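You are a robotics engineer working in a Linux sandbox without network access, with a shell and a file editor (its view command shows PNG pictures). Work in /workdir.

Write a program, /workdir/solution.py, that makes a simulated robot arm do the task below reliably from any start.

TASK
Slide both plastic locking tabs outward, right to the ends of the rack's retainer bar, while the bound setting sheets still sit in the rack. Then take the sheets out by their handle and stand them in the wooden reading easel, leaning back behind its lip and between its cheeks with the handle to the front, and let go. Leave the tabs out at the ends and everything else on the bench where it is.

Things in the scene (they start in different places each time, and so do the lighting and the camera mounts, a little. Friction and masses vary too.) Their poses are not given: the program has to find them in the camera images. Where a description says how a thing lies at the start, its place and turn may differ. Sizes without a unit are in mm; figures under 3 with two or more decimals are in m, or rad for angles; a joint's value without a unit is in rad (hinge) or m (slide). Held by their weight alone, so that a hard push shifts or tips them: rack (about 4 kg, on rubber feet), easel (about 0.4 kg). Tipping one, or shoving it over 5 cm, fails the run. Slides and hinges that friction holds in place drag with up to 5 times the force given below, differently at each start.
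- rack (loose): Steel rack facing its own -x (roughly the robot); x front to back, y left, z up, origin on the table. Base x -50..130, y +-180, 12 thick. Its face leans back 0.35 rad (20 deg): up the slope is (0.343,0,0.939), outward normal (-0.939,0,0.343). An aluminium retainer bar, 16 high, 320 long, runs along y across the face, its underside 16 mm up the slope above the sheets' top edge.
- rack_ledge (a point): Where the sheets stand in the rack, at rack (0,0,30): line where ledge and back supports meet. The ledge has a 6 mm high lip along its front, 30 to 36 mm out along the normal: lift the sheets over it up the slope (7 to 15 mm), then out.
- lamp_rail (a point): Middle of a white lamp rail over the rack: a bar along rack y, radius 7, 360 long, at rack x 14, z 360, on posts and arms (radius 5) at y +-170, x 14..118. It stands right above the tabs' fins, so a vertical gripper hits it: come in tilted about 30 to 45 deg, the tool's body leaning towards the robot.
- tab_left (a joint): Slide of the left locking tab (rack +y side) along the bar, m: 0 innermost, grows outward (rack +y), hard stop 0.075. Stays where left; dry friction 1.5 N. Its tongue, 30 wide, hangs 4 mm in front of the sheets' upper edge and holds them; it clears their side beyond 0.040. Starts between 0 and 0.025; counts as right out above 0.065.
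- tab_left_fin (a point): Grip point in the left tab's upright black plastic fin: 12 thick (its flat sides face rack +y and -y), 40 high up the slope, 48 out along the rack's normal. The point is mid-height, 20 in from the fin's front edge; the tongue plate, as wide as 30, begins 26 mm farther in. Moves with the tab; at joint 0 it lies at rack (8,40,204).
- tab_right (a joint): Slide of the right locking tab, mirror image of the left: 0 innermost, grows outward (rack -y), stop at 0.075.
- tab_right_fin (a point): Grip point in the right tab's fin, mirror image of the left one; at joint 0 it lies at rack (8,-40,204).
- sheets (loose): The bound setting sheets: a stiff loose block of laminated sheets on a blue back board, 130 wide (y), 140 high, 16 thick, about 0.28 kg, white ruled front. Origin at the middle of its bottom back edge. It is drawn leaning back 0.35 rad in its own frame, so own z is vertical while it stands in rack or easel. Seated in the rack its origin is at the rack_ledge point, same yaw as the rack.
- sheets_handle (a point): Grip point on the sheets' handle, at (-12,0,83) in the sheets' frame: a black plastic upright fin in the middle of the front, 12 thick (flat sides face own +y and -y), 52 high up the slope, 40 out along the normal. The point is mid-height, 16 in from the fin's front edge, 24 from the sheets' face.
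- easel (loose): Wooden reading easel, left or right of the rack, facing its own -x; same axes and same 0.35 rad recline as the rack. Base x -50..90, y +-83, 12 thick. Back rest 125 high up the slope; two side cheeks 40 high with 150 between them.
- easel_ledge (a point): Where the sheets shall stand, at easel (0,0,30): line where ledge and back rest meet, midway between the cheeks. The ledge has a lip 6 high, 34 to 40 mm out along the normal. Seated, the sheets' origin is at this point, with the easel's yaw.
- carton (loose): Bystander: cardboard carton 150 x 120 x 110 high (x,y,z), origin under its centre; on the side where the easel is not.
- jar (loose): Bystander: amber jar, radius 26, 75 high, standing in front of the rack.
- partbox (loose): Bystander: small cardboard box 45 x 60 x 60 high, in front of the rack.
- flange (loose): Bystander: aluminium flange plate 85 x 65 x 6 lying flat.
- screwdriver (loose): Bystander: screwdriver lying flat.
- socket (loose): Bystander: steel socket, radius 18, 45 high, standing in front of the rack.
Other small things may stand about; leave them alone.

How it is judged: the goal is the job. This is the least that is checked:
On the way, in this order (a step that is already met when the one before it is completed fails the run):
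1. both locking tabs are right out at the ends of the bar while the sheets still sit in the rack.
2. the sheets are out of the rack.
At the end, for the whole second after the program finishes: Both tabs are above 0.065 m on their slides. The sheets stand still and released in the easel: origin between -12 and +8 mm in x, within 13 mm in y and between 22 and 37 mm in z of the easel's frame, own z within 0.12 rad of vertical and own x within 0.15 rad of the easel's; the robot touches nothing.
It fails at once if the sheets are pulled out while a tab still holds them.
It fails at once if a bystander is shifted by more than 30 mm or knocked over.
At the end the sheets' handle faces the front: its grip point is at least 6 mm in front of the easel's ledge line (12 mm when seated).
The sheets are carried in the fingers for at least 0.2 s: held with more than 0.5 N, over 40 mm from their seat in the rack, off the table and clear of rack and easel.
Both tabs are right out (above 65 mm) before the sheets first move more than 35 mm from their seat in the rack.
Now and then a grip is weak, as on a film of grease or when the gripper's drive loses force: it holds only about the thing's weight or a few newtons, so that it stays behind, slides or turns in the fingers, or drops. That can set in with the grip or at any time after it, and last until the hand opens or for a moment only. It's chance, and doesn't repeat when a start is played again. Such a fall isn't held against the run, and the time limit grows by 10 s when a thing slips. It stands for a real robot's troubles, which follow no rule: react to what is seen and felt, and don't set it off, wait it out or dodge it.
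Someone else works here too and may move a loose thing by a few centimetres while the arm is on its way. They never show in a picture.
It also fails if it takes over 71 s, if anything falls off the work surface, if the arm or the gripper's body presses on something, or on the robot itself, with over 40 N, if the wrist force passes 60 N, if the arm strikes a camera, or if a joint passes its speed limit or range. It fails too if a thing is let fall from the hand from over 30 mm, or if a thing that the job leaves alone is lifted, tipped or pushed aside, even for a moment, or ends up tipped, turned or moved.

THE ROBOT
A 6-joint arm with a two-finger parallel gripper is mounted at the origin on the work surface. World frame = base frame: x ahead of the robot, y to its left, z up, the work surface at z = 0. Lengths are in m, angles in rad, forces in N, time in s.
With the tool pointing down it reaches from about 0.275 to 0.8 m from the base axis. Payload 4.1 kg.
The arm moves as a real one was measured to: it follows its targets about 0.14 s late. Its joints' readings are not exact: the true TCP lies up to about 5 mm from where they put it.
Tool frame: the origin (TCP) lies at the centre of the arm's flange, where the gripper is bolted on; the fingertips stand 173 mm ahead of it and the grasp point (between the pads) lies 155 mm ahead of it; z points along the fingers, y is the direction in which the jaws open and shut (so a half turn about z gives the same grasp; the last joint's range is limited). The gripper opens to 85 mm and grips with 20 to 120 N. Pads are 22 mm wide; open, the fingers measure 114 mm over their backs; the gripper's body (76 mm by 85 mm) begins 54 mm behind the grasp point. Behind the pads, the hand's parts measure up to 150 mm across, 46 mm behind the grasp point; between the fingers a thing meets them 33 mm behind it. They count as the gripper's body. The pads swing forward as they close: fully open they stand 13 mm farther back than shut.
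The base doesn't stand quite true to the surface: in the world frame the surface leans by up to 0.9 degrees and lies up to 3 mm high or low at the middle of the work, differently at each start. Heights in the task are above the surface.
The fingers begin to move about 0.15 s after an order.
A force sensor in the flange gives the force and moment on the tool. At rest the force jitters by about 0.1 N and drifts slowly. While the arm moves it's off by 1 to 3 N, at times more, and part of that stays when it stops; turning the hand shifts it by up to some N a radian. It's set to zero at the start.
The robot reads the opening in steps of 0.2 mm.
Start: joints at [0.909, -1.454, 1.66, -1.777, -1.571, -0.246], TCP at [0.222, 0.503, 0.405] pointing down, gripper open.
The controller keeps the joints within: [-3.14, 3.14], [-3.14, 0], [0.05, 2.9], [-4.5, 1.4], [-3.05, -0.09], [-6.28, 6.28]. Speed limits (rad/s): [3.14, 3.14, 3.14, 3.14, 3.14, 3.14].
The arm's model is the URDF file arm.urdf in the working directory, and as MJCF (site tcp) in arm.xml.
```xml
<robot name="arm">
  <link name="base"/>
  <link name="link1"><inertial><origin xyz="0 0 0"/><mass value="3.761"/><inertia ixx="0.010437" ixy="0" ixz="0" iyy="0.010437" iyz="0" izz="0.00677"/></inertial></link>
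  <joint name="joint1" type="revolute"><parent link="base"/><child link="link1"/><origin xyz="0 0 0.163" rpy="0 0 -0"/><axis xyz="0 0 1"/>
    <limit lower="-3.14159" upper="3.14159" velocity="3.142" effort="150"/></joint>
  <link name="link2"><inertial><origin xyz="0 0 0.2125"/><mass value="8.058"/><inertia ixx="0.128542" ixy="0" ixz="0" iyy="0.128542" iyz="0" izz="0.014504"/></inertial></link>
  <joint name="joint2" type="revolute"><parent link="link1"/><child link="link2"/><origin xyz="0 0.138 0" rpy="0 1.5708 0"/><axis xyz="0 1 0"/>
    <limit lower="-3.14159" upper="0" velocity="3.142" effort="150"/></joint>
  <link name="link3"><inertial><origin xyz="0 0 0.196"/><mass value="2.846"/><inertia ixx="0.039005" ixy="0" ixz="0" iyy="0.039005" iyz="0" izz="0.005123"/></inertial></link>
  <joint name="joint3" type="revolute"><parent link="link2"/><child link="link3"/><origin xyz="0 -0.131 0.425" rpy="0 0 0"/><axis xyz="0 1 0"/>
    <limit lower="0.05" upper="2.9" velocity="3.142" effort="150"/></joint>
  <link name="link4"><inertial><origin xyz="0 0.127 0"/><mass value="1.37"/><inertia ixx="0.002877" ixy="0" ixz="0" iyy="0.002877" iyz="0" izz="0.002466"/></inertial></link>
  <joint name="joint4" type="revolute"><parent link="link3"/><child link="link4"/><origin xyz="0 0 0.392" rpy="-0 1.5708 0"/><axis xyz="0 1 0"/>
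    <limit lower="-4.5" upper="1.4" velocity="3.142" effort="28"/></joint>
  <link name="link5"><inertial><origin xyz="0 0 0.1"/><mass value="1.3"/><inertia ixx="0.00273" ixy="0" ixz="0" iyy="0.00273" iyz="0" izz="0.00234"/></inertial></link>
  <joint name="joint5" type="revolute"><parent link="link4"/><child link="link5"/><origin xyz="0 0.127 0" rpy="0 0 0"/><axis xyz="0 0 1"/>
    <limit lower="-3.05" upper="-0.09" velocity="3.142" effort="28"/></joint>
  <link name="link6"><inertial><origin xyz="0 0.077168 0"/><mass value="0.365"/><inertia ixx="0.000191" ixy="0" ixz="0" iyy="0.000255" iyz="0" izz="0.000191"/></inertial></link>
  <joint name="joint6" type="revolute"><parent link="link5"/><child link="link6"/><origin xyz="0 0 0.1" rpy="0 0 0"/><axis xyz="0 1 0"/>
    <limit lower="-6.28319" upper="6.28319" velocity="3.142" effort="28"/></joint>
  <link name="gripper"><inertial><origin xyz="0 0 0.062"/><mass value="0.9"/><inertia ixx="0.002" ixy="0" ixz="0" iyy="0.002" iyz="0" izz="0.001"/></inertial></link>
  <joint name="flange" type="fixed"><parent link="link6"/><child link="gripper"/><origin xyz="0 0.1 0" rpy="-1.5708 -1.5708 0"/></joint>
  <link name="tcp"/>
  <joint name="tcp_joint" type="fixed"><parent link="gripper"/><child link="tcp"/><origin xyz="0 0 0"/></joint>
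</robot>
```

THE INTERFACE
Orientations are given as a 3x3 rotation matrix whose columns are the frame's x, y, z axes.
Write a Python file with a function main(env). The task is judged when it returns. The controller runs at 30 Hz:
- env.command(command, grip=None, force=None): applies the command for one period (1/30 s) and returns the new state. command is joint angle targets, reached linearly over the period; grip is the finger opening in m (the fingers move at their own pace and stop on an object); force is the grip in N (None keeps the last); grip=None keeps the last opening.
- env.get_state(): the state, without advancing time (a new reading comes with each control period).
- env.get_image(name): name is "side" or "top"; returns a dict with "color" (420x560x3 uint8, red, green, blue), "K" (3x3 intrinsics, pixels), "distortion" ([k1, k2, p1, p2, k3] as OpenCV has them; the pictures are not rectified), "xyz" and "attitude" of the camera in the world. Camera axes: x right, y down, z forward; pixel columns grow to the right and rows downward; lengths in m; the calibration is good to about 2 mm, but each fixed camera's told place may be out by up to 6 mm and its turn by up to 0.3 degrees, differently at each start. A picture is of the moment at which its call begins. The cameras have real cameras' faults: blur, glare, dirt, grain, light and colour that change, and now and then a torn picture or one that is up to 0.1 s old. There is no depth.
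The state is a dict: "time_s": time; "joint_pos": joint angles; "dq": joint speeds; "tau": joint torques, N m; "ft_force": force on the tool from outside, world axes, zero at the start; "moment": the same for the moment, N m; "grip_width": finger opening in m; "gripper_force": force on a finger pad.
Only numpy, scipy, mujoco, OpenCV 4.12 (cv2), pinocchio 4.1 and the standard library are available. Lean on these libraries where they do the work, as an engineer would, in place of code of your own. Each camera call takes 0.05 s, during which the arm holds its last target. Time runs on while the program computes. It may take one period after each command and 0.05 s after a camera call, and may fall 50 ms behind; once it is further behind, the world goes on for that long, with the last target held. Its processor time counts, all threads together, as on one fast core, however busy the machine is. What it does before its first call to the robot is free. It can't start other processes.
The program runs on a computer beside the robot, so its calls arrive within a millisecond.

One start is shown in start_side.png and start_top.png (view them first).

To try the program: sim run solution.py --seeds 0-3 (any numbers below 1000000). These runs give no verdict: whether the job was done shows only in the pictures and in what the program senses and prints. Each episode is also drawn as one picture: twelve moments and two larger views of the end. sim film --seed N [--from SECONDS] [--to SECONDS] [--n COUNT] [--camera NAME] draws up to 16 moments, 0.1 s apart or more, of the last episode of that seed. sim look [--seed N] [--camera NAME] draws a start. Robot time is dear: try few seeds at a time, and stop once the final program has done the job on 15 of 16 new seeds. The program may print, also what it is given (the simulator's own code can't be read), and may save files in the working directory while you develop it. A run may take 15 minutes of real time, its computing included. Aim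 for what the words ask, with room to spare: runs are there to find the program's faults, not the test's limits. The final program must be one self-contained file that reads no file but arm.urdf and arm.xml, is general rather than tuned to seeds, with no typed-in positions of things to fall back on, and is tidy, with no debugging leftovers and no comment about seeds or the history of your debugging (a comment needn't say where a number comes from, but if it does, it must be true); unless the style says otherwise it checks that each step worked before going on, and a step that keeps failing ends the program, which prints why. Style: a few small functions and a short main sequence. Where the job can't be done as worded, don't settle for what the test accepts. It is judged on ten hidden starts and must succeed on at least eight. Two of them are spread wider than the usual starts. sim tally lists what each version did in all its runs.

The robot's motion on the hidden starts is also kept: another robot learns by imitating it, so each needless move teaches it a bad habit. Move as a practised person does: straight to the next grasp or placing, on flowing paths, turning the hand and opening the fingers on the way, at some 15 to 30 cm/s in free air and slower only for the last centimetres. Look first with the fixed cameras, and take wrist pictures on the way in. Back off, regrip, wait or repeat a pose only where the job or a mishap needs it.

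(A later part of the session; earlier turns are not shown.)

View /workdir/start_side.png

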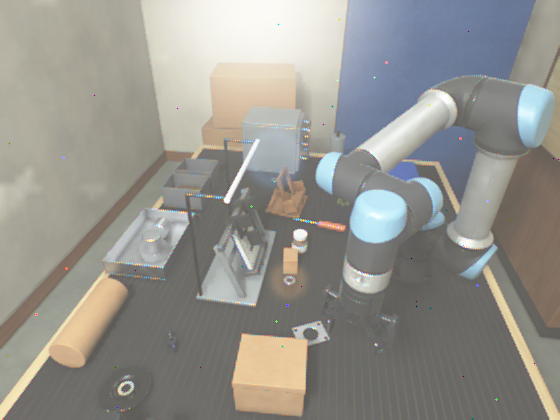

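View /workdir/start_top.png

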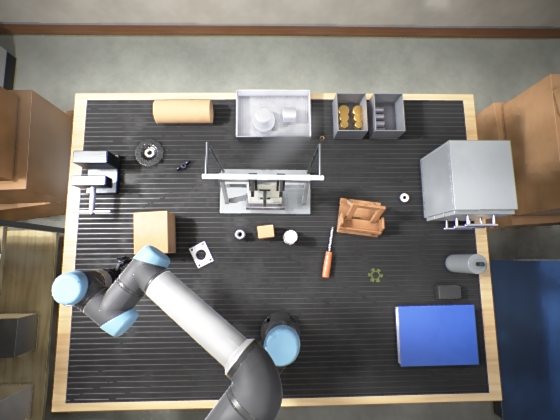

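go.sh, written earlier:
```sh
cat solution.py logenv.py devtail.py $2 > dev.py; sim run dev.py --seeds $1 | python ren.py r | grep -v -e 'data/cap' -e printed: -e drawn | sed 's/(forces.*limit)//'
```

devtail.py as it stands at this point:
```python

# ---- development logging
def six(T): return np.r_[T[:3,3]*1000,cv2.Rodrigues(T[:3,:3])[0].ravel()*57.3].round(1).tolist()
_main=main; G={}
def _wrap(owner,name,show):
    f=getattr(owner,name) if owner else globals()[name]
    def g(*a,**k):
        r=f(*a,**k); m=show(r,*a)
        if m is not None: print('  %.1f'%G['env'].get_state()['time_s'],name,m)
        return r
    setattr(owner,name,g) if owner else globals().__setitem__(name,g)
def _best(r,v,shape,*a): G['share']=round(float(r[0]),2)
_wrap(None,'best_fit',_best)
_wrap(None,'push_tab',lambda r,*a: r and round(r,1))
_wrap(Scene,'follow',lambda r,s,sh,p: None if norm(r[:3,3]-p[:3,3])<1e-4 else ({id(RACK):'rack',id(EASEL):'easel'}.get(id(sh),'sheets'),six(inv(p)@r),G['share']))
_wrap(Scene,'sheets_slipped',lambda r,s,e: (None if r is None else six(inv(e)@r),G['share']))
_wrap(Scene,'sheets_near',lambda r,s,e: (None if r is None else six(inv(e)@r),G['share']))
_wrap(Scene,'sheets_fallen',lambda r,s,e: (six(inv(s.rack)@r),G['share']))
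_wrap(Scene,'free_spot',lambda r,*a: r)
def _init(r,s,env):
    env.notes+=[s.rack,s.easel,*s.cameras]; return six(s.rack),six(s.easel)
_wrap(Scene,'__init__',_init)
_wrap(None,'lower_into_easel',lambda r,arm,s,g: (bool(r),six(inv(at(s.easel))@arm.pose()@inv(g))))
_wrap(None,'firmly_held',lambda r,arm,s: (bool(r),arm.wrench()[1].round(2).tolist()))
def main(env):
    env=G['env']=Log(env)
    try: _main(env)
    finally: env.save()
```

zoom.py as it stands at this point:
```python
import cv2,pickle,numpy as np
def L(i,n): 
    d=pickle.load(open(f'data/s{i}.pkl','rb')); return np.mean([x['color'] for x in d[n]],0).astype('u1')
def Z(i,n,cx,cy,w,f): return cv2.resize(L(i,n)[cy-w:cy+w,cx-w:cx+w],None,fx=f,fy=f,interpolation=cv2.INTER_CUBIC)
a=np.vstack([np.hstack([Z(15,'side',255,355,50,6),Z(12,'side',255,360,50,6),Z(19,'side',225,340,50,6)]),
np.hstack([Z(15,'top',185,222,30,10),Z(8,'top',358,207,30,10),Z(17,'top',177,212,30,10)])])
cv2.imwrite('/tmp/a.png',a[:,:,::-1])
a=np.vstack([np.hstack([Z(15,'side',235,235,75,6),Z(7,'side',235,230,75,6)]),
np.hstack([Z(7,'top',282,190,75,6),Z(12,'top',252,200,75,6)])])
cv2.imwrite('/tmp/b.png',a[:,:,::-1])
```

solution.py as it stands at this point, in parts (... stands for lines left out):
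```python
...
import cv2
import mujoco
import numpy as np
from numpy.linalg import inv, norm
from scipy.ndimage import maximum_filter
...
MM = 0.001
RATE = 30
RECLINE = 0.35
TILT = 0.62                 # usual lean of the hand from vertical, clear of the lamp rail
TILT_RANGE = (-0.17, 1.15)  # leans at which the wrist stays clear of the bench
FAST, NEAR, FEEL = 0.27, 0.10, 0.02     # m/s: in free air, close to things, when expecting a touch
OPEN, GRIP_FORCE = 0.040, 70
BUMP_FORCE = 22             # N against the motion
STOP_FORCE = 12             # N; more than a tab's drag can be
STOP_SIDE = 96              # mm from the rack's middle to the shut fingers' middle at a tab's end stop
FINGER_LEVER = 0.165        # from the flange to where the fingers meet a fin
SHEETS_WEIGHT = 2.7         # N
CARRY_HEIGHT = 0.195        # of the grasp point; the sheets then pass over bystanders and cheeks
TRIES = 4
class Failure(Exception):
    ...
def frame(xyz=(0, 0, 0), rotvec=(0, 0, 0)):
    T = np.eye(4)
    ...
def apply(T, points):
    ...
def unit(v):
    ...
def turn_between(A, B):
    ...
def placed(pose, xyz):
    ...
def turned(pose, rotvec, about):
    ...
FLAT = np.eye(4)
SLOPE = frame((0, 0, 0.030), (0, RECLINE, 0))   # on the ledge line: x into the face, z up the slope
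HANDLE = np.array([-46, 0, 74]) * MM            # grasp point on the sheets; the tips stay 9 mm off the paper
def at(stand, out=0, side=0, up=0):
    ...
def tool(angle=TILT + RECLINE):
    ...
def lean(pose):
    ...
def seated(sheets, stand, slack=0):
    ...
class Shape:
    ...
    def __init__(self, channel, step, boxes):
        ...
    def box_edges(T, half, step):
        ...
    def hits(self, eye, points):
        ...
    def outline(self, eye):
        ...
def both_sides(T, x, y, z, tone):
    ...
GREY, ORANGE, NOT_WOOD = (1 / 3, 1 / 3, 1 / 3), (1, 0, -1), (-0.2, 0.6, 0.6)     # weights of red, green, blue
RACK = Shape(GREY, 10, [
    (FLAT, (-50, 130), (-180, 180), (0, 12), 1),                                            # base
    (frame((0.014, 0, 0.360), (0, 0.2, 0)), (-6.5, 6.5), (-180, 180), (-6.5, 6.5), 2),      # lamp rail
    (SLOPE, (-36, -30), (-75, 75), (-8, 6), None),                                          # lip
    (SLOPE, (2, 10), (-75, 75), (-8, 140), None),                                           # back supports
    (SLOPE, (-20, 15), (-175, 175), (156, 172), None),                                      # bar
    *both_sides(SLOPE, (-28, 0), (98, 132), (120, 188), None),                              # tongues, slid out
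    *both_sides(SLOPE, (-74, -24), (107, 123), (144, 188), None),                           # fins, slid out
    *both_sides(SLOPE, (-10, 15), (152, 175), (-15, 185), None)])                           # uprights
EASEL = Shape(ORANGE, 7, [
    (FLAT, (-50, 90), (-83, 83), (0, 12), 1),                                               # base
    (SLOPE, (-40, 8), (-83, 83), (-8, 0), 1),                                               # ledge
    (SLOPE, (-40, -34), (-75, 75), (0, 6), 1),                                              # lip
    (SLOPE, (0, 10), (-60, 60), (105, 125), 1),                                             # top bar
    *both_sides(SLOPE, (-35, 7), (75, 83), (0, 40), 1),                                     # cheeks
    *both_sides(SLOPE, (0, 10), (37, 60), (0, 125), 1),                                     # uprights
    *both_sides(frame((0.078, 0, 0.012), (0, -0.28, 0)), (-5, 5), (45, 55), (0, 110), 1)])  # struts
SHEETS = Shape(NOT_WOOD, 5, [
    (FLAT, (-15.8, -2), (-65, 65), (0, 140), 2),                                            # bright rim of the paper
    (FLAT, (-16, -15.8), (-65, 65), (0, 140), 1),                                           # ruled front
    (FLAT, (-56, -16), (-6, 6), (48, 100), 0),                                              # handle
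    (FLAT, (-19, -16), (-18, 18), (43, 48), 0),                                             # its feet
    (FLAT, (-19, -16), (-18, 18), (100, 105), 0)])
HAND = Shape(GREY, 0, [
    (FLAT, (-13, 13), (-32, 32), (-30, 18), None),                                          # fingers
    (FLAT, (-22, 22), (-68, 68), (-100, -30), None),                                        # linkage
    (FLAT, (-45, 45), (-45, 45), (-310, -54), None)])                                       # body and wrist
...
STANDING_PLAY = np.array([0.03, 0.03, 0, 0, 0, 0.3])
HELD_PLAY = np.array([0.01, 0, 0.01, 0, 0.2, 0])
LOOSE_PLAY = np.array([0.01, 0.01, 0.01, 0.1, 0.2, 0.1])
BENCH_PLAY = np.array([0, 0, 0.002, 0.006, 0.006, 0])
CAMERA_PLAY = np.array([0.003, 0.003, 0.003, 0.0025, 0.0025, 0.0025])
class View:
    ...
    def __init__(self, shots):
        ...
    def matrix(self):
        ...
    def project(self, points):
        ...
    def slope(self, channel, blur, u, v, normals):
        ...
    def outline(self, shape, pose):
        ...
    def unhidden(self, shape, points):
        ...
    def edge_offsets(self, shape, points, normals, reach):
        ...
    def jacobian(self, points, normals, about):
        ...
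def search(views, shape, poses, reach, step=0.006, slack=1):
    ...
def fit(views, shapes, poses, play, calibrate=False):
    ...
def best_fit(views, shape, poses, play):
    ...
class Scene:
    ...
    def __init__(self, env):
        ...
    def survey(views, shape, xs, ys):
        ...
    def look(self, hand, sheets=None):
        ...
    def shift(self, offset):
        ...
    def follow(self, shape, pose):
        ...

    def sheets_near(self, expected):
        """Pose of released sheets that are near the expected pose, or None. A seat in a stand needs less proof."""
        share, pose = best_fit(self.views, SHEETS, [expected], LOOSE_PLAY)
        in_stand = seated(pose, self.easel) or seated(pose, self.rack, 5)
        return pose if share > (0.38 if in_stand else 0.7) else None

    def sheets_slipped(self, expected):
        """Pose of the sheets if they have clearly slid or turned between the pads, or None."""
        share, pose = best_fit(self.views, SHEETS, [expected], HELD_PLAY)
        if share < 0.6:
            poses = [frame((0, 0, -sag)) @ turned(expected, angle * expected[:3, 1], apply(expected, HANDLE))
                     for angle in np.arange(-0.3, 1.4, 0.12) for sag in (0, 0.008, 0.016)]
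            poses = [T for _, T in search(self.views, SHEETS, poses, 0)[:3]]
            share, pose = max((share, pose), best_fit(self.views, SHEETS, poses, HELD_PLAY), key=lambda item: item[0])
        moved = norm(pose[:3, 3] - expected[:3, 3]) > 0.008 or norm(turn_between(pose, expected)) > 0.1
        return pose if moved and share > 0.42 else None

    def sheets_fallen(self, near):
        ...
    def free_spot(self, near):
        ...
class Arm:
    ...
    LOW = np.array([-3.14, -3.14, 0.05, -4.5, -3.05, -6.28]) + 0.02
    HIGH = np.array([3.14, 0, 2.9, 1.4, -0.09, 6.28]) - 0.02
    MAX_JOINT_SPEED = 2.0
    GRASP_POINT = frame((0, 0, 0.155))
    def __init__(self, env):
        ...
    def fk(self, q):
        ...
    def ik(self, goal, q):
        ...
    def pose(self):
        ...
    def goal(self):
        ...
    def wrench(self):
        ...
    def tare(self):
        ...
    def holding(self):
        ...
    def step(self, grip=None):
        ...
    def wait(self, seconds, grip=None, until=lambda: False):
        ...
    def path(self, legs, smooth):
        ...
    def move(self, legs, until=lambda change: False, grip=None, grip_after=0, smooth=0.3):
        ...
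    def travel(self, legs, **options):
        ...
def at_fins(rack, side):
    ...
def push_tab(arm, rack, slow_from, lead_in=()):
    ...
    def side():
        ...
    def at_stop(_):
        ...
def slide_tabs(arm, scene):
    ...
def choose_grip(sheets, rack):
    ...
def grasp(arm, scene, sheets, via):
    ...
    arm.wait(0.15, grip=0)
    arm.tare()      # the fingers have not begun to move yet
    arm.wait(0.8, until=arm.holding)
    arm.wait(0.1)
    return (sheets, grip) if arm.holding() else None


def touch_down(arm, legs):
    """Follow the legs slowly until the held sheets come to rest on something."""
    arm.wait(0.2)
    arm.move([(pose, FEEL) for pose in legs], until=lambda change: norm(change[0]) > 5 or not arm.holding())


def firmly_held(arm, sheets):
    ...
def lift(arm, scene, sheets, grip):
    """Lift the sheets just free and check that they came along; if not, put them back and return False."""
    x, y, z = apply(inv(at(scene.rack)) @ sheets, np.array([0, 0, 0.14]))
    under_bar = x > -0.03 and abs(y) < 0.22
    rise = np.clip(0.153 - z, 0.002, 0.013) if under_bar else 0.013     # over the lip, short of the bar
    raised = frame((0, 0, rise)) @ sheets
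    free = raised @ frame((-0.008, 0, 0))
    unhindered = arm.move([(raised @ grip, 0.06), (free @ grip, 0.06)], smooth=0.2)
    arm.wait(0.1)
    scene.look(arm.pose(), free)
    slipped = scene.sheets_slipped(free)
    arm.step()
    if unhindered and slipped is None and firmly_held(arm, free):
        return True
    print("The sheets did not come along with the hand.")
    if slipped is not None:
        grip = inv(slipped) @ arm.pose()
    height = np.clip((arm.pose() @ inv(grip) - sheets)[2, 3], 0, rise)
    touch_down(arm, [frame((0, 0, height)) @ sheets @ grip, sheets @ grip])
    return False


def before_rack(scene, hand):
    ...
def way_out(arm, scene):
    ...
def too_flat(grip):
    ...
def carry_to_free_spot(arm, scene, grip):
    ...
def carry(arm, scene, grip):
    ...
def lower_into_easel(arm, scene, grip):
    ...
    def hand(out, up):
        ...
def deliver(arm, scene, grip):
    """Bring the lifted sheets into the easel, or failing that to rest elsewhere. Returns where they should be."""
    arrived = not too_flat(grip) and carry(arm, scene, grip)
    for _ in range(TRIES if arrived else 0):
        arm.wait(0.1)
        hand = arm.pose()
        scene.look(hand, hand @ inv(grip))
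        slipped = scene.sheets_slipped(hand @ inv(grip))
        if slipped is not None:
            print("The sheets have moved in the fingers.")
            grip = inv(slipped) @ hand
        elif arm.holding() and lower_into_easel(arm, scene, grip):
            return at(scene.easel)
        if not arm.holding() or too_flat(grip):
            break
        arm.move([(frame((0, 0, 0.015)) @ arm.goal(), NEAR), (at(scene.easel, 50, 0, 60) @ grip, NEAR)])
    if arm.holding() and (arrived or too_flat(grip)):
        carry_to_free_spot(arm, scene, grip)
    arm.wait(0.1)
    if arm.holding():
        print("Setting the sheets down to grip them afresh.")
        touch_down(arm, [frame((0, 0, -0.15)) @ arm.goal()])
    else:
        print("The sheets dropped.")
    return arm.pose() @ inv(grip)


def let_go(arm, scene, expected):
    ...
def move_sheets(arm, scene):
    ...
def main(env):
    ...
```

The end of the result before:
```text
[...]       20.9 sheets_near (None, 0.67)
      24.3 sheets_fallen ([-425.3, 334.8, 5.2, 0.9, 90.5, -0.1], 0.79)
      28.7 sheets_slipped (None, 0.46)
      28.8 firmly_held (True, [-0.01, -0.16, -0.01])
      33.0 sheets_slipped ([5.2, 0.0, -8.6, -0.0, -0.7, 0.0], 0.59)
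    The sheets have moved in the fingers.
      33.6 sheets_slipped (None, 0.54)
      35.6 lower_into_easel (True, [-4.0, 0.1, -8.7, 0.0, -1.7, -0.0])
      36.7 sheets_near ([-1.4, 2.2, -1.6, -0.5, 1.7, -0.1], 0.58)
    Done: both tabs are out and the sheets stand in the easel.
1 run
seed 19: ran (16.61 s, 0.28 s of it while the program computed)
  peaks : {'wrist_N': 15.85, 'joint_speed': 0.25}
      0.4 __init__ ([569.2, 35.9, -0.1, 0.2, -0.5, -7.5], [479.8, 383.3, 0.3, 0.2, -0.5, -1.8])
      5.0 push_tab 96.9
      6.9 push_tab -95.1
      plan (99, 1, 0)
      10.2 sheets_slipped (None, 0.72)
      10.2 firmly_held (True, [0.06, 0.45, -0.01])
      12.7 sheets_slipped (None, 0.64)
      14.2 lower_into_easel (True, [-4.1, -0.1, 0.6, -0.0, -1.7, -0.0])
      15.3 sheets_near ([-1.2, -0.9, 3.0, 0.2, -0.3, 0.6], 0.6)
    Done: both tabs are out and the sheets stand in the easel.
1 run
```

```bash
cd /workdir; python - <<'E'
s=open('solution.py').read()
def rep(a,b):
    global s
    assert s.count(a)==1,(a,s.count(a)); s=s.replace(a,b)
rep('''    def sheets_slipped(self, expected):
        """Pose of the sheets if they have clearly slid or turned between the pads, or None."""''','''    def sheets_slipped(self, expected, limit):
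        """Pose of the sheets if they have slid by more than limit or clearly turned between the pads, or None."""''')
rep('expected[:3, 3]) > 0.008','expected[:3, 3]) > limit')
rep('sheets_slipped(free)','sheets_slipped(free, 0.008)'); rep('sheets_slipped(hand @ inv(grip))','sheets_slipped(hand @ inv(grip), 0.012)')
rep('def touch_down(arm, legs):\n    """Follow the legs slowly until','def touch_down(arm, poses):\n    """Go slowly through the poses until'); rep('for pose in legs], until','for pose in poses], until')
open('solution.py','w').write(s)
E
sed -i "s/_wrap(Scene,'sheets_slipped',lambda r,s,e:/_wrap(Scene,'sheets_slipped',lambda r,s,e,l:/" devtail.py
sim run solution.py --seeds 1000-1007 | sed 's/(forces.*limit)//' | grep -v printed:
```

```text
seed 1000: ran (18.27 s, 0.84 s of it while the program computed)
  peaks : {'wrist_N': 17.65, 'joint_speed': 0.36}; upsets: ['easel was moved 30 mm at 1.8 s']
    Done: both tabs are out and the sheets stand in the easel.
seed 1001: ran (17.96 s, 0.89 s of it while the program computed)
  peaks : {'wrist_N': 15.84, 'joint_speed': 0.31}; upsets: ['easel was moved 31 mm at 13.0 s']
    Done: both tabs are out and the sheets stand in the easel.
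seed 1002: ran (17.57 s, 0.78 s of it while the program computed)
  peaks : {'wrist_N': 15.08, 'joint_speed': 0.25}
    Done: both tabs are out and the sheets stand in the easel.
seed 1003: ran (17.22 s, 0.66 s of it while the program computed)
  peaks : {'wrist_N': 14.81, 'joint_speed': 0.31}; upsets: ['easel was moved 34 mm at 11.8 s']
    Done: both tabs are out and the sheets stand in the easel.
seed 1004: ran (19.19 s, 1.02 s of it while the program computed)
  peaks : {'wrist_N': 18.36, 'joint_speed': 0.31}; upsets: ['easel was moved 32 mm at 12.9 s']
    The sheets have moved in the fingers.
    Done: both tabs are out and the sheets stand in the easel.
seed 1005: ran (17.94 s, 0.97 s of it while the program computed)
  peaks : {'wrist_N': 15.48, 'joint_speed': 0.4}
    Done: both tabs are out and the sheets stand in the easel.
seed 1006: ran (17.85 s, 0.85 s of it while the program computed)
  peaks : {'wrist_N': 17.63, 'joint_speed': 0.23}; upsets: ['easel was moved 27 mm at 12.8 s']
    Done: both tabs are out and the sheets stand in the easel.
seed 1007: ran (18.12 s, 0.76 s of it while the program computed)
  peaks : {'wrist_N': 15.05, 'joint_speed': 0.3}; upsets: ['easel was moved 19 mm at 12.7 s']
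    Done: both tabs are out and the sheets stand in the easel.
seed 1000 drawn, picture: /workdir/pics/film_57_1000.png
seed 1001 drawn, picture: /workdir/pics/film_57_1001.png
seed 1002 drawn, picture: /workdir/pics/film_57_1002.png
seed 1003 drawn, picture: /workdir/pics/film_57_1003.png
seed 1004 drawn, picture: /workdir/pics/film_57_1004.png
seed 1005 drawn, picture: /workdir/pics/film_57_1005.png
seed 1006 drawn, picture: /workdir/pics/film_57_1006.png
seed 1007 drawn, picture: /workdir/pics/film_57_1007.png
8 run
```

```bash
cd /workdir; cat > ends.py <<'E'
import cv2,glob,sys,numpy as np
T=[]
for s in sys.argv[1:]:
    im=cv2.imread(sorted(glob.glob(f'pics/film_*_{s}.png'))[-1]); e=im[675:]
    t=np.hstack([cv2.resize(e[130:300,130:500],None,fx=1.6,fy=1.6,interpolation=cv2.INTER_CUBIC),cv2.resize(e[130:402,740:1000],(260,272))])
    cv2.putText(t,s,(5,20),0,.7,(0,255,255),2); T.append(t)
cv2.imwrite('/tmp/a.png',np.vstack([np.hstack(T[i:i+2]) for i in range(0,len(T),2)]))
E
python ends.py 100{0..7}; sim film --seed 1004 --from 10.5 --to 16.5 --n 16 --camera side
```

View /tmp/a.png

```text
picture: /workdir/pics/part_2_1004.png
```

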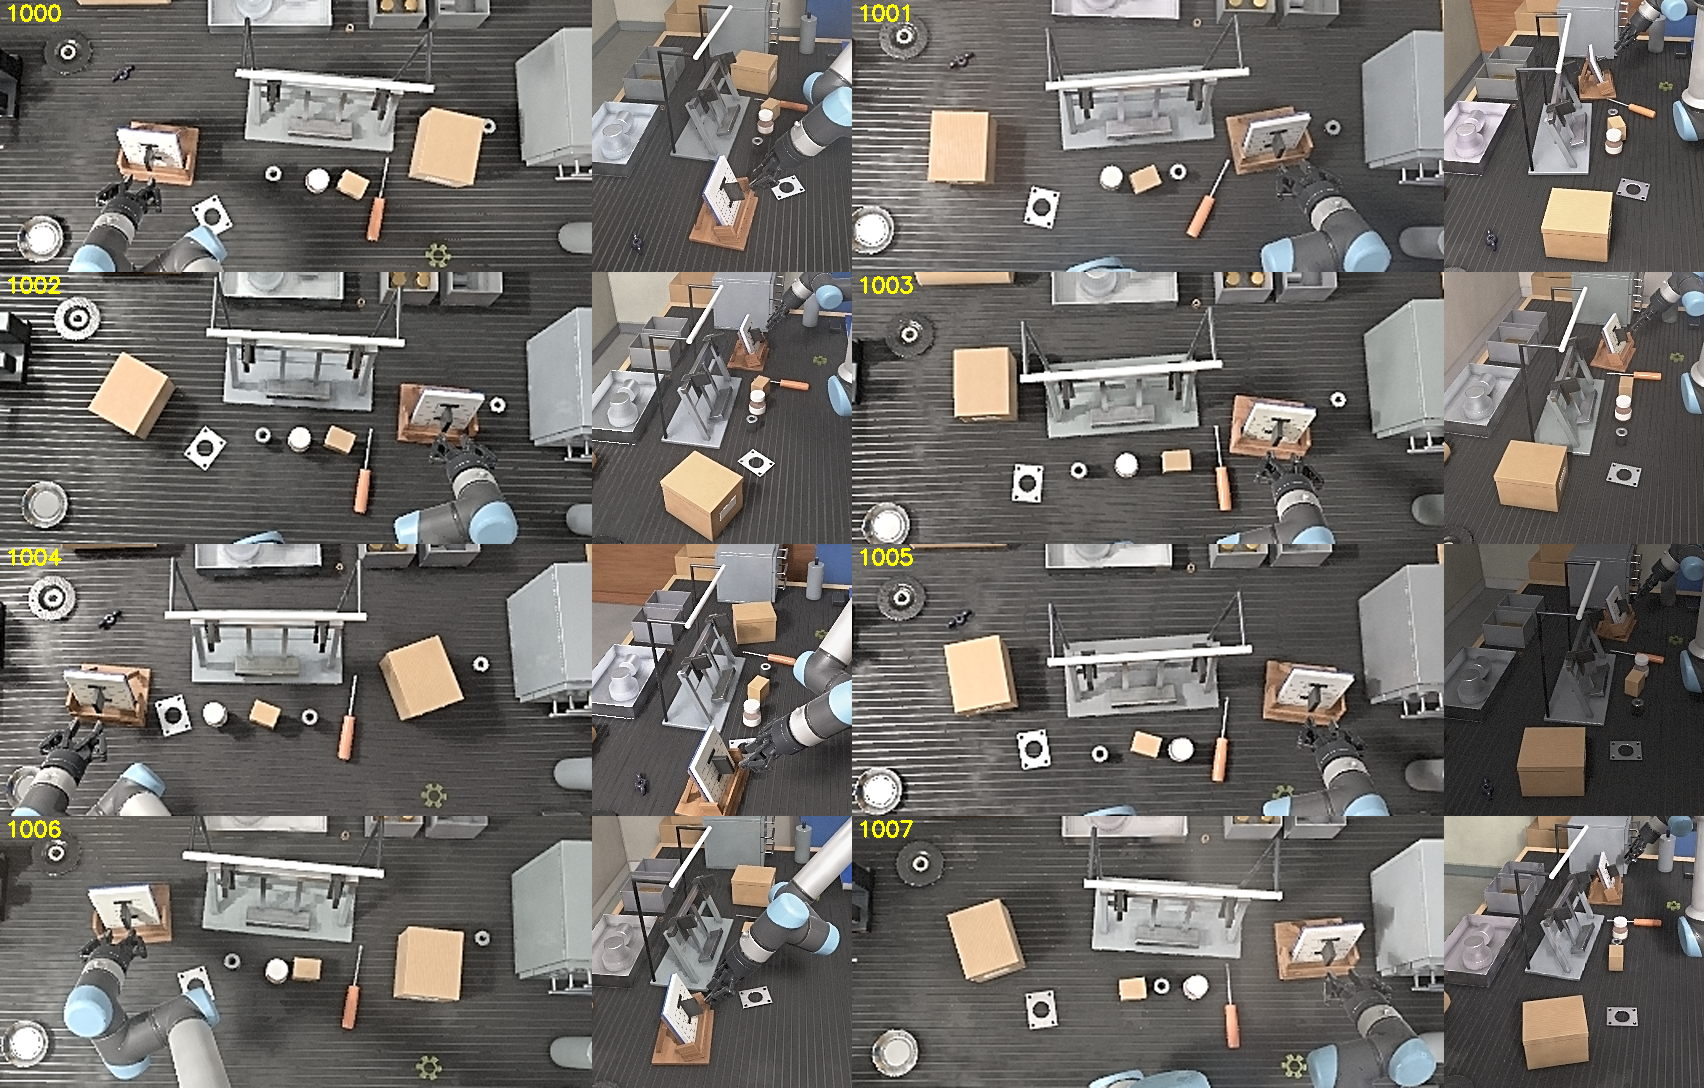

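View /workdir/pics/part_2_1004.png

```bash
cd /workdir; sim run solution.py --seeds 1008-1015 | sed 's/(forces.*limit)//' | grep -v -e printed: -e drawn; python ends.py 10{08..15}
```

View /tmp/a.png

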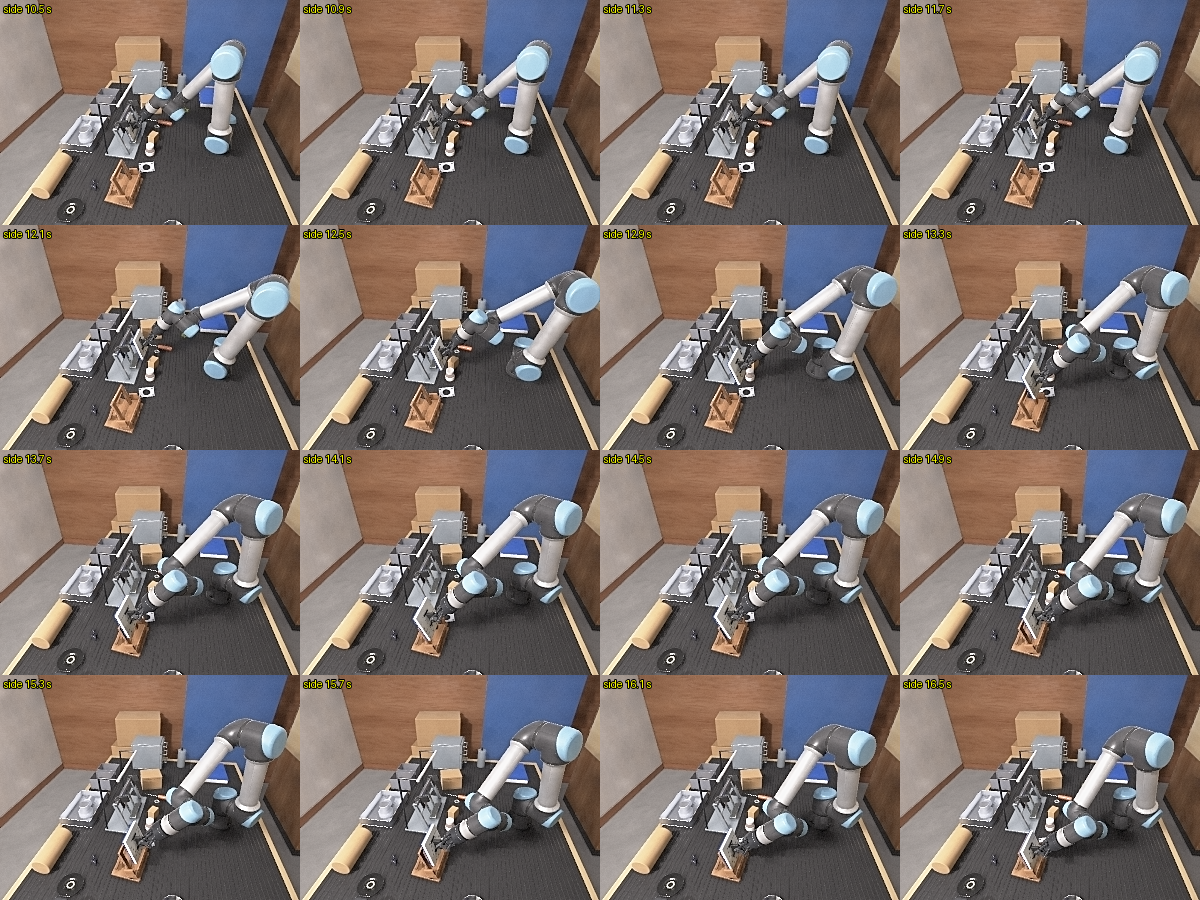

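```text
seed 1008: ran (18.19 s, 0.92 s of it while the program computed)
  peaks : {'wrist_N': 16.87, 'joint_speed': 0.38}; upsets: ['easel was moved 19 mm at 12.9 s']
    Done: both tabs are out and the sheets stand in the easel.
seed 1009: ran (17.92 s, 0.95 s of it while the program computed)
  peaks : {'wrist_N': 16.18, 'joint_speed': 0.36}; upsets: ['easel was moved 32 mm at 12.4 s']
    Done: both tabs are out and the sheets stand in the easel.
seed 1010: ran (18.52 s, 0.79 s of it while the program computed)
  peaks : {'wrist_N': 14.52, 'joint_speed': 0.27}
    The sheets have moved in the fingers.
    Done: both tabs are out and the sheets stand in the easel.
seed 1011: ran (17.82 s, 0.72 s of it while the program computed)
  peaks : {'wrist_N': 15.4, 'joint_speed': 0.25}; upsets: ['easel was moved 32 mm at 12.7 s']
    Done: both tabs are out and the sheets stand in the easel.
seed 1012: ran (17.73 s, 0.87 s of it while the program computed)
  peaks : {'wrist_N': 13.19, 'joint_speed': 0.45}
    Done: both tabs are out and the sheets stand in the easel.
seed 1013: ran (23.07 s, 0.97 s of it while the program computed)
  peaks : {'wrist_N': 16.8, 'joint_speed': 0.21}; upsets: ['easel was moved 30 mm at 18.0 s']
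    The sheets did not come along with the hand.
    Done: both tabs are out and the sheets stand in the easel.
seed 1014: ran (17.31 s, 1.04 s of it while the program computed)
  peaks : {'wrist_N': 18.25, 'joint_speed': 0.33}
    Done: both tabs are out and the sheets stand in the easel.
seed 1015: ran (17.42 s, 0.76 s of it while the program computed)
  peaks : {'wrist_N': 14.43, 'joint_speed': 0.31}; upsets: ['easel was moved 29 mm at 12.4 s']
    Done: both tabs are out and the sheets stand in the easel.
8 run
```

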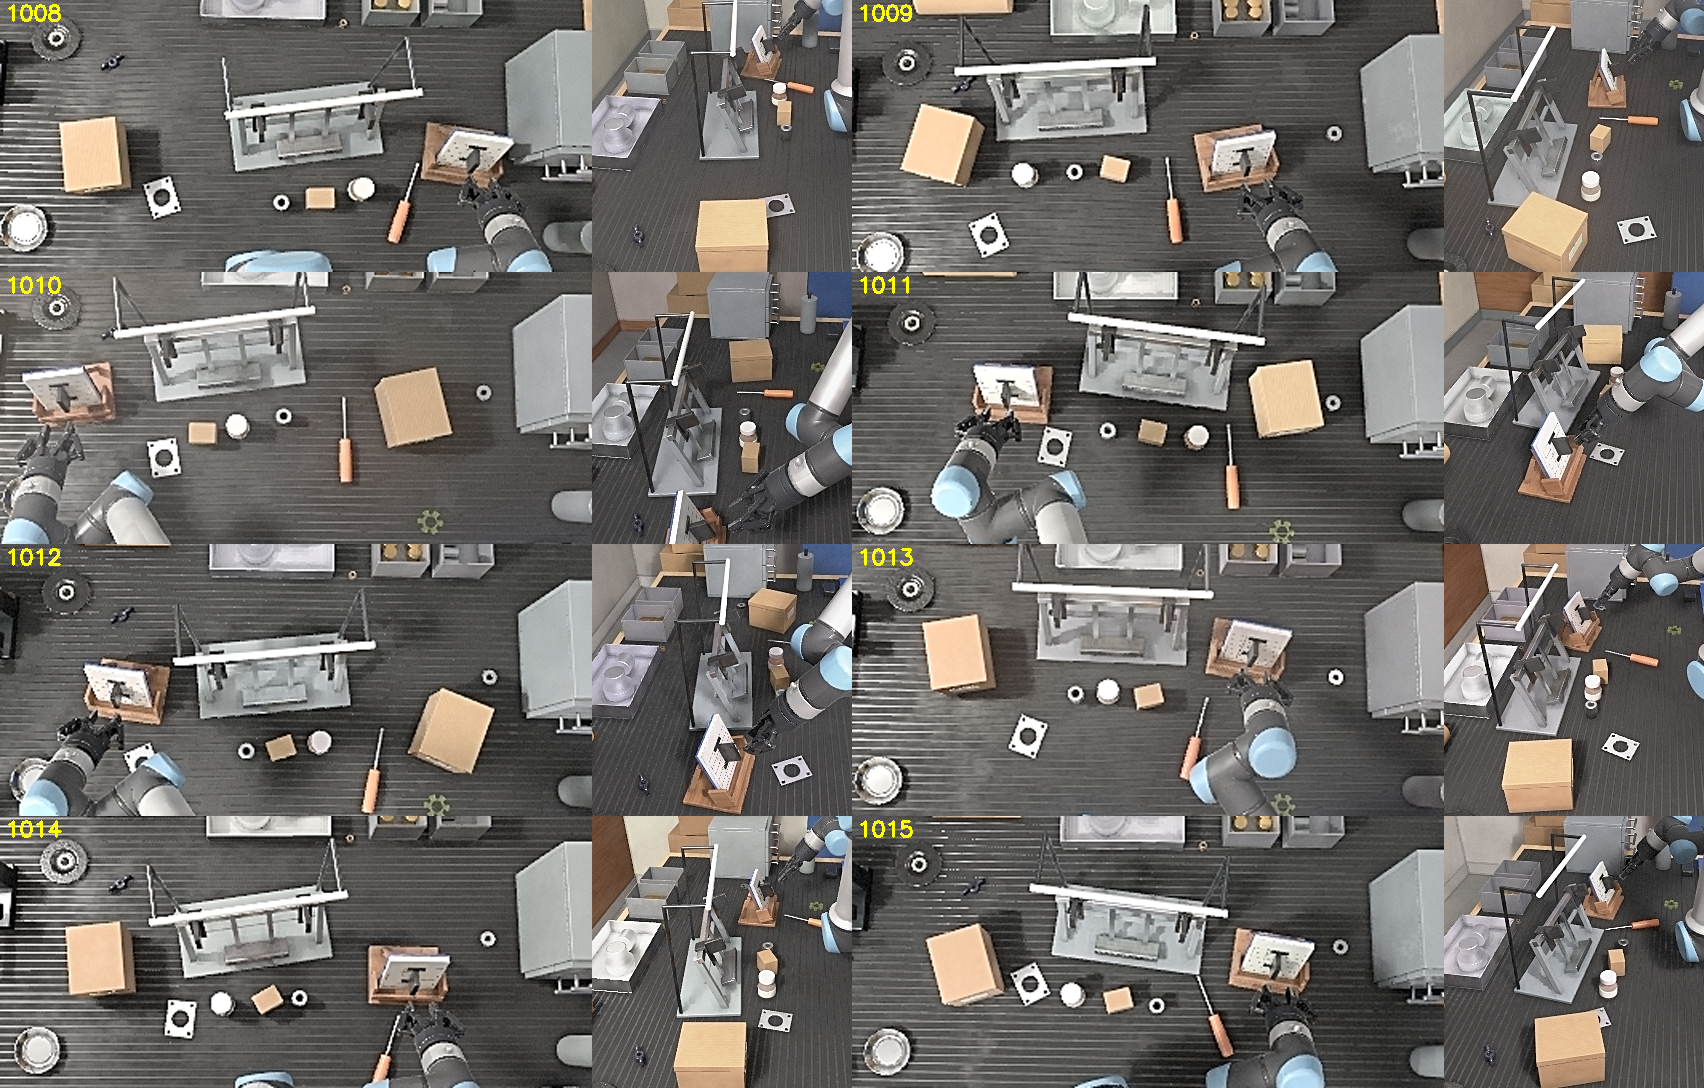

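```bash
cd /workdir; sim tally solution.py; mkdir -p dev; mv arm.py cap.py dev.py devtail.py ends.py exp*.py go.sh hook.py kin.py logenv.py plan.txt ren.py show.py t[0-9].py tr.py vis.py zoom.py data dev/; rm -rf __pycache__; ls; wc -l solution.py; grep -n -i -e seed -e debug -e 'open(' solution.py; tail -12 solution.py
```

```text
version 1, cap.py: 4 runs, on seeds 0-3; peak wrist force 0 N, highest fall 0 mm, largest shift of a thing to be left alone 0 mm
version 2, cap.py: 16 runs, on seeds 4-19; peak wrist force 0 N, highest fall 0 mm, largest shift of a thing to be left alone 0 mm
version 3, exp.py: 2 runs, on seeds 3-4; peak wrist force 56 N, highest fall 0 mm, largest shift of a thing to be left alone 0 mm
version 4, dev.py: 10 runs, on seeds 4-13; peak wrist force 42 N, highest fall 0 mm, largest shift of a thing to be left alone 0 mm
version 5, dev.py: 4 runs, on seeds 5,7-8,10; peak wrist force 17 N, highest fall 89 mm, largest shift of a thing to be left alone 81 mm
version 6, dev.py: 4 runs, on seeds 5,7-8,10; peak wrist force 17 N, highest fall 53 mm, largest shift of a thing to be left alone 0 mm
version 7, dev.py: 6 runs, on seeds 14-19; peak wrist force 18 N, highest fall 0 mm, largest shift of a thing to be left alone 0 mm
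version 8, dev.py: 3 runs, on seeds 5,8,19; peak wrist force 21 N, highest fall 68 mm, largest shift of a thing to be left alone 19 mm
version 9, solution.py as it stands: 16 runs, on seeds 1000-1015; peak wrist force 18 N, highest fall 1 mm, largest shift of a thing to be left alone 0 mm
arm.urdf
arm.xml
dev
pics
solution.py
start_side.png
start_top.png
711 solution.py
            return
    raise Failure(f"the sheets are not in the easel after {TRIES} grips")


def main(env):
    try:
        arm, scene = Arm(env), Scene(env)
        slide_tabs(arm, scene)
        move_sheets(arm, scene)
        print("Done: both tabs are out and the sheets stand in the easel.")
    except Failure as failure:
        print(f"Stopped: {failure}.")
```

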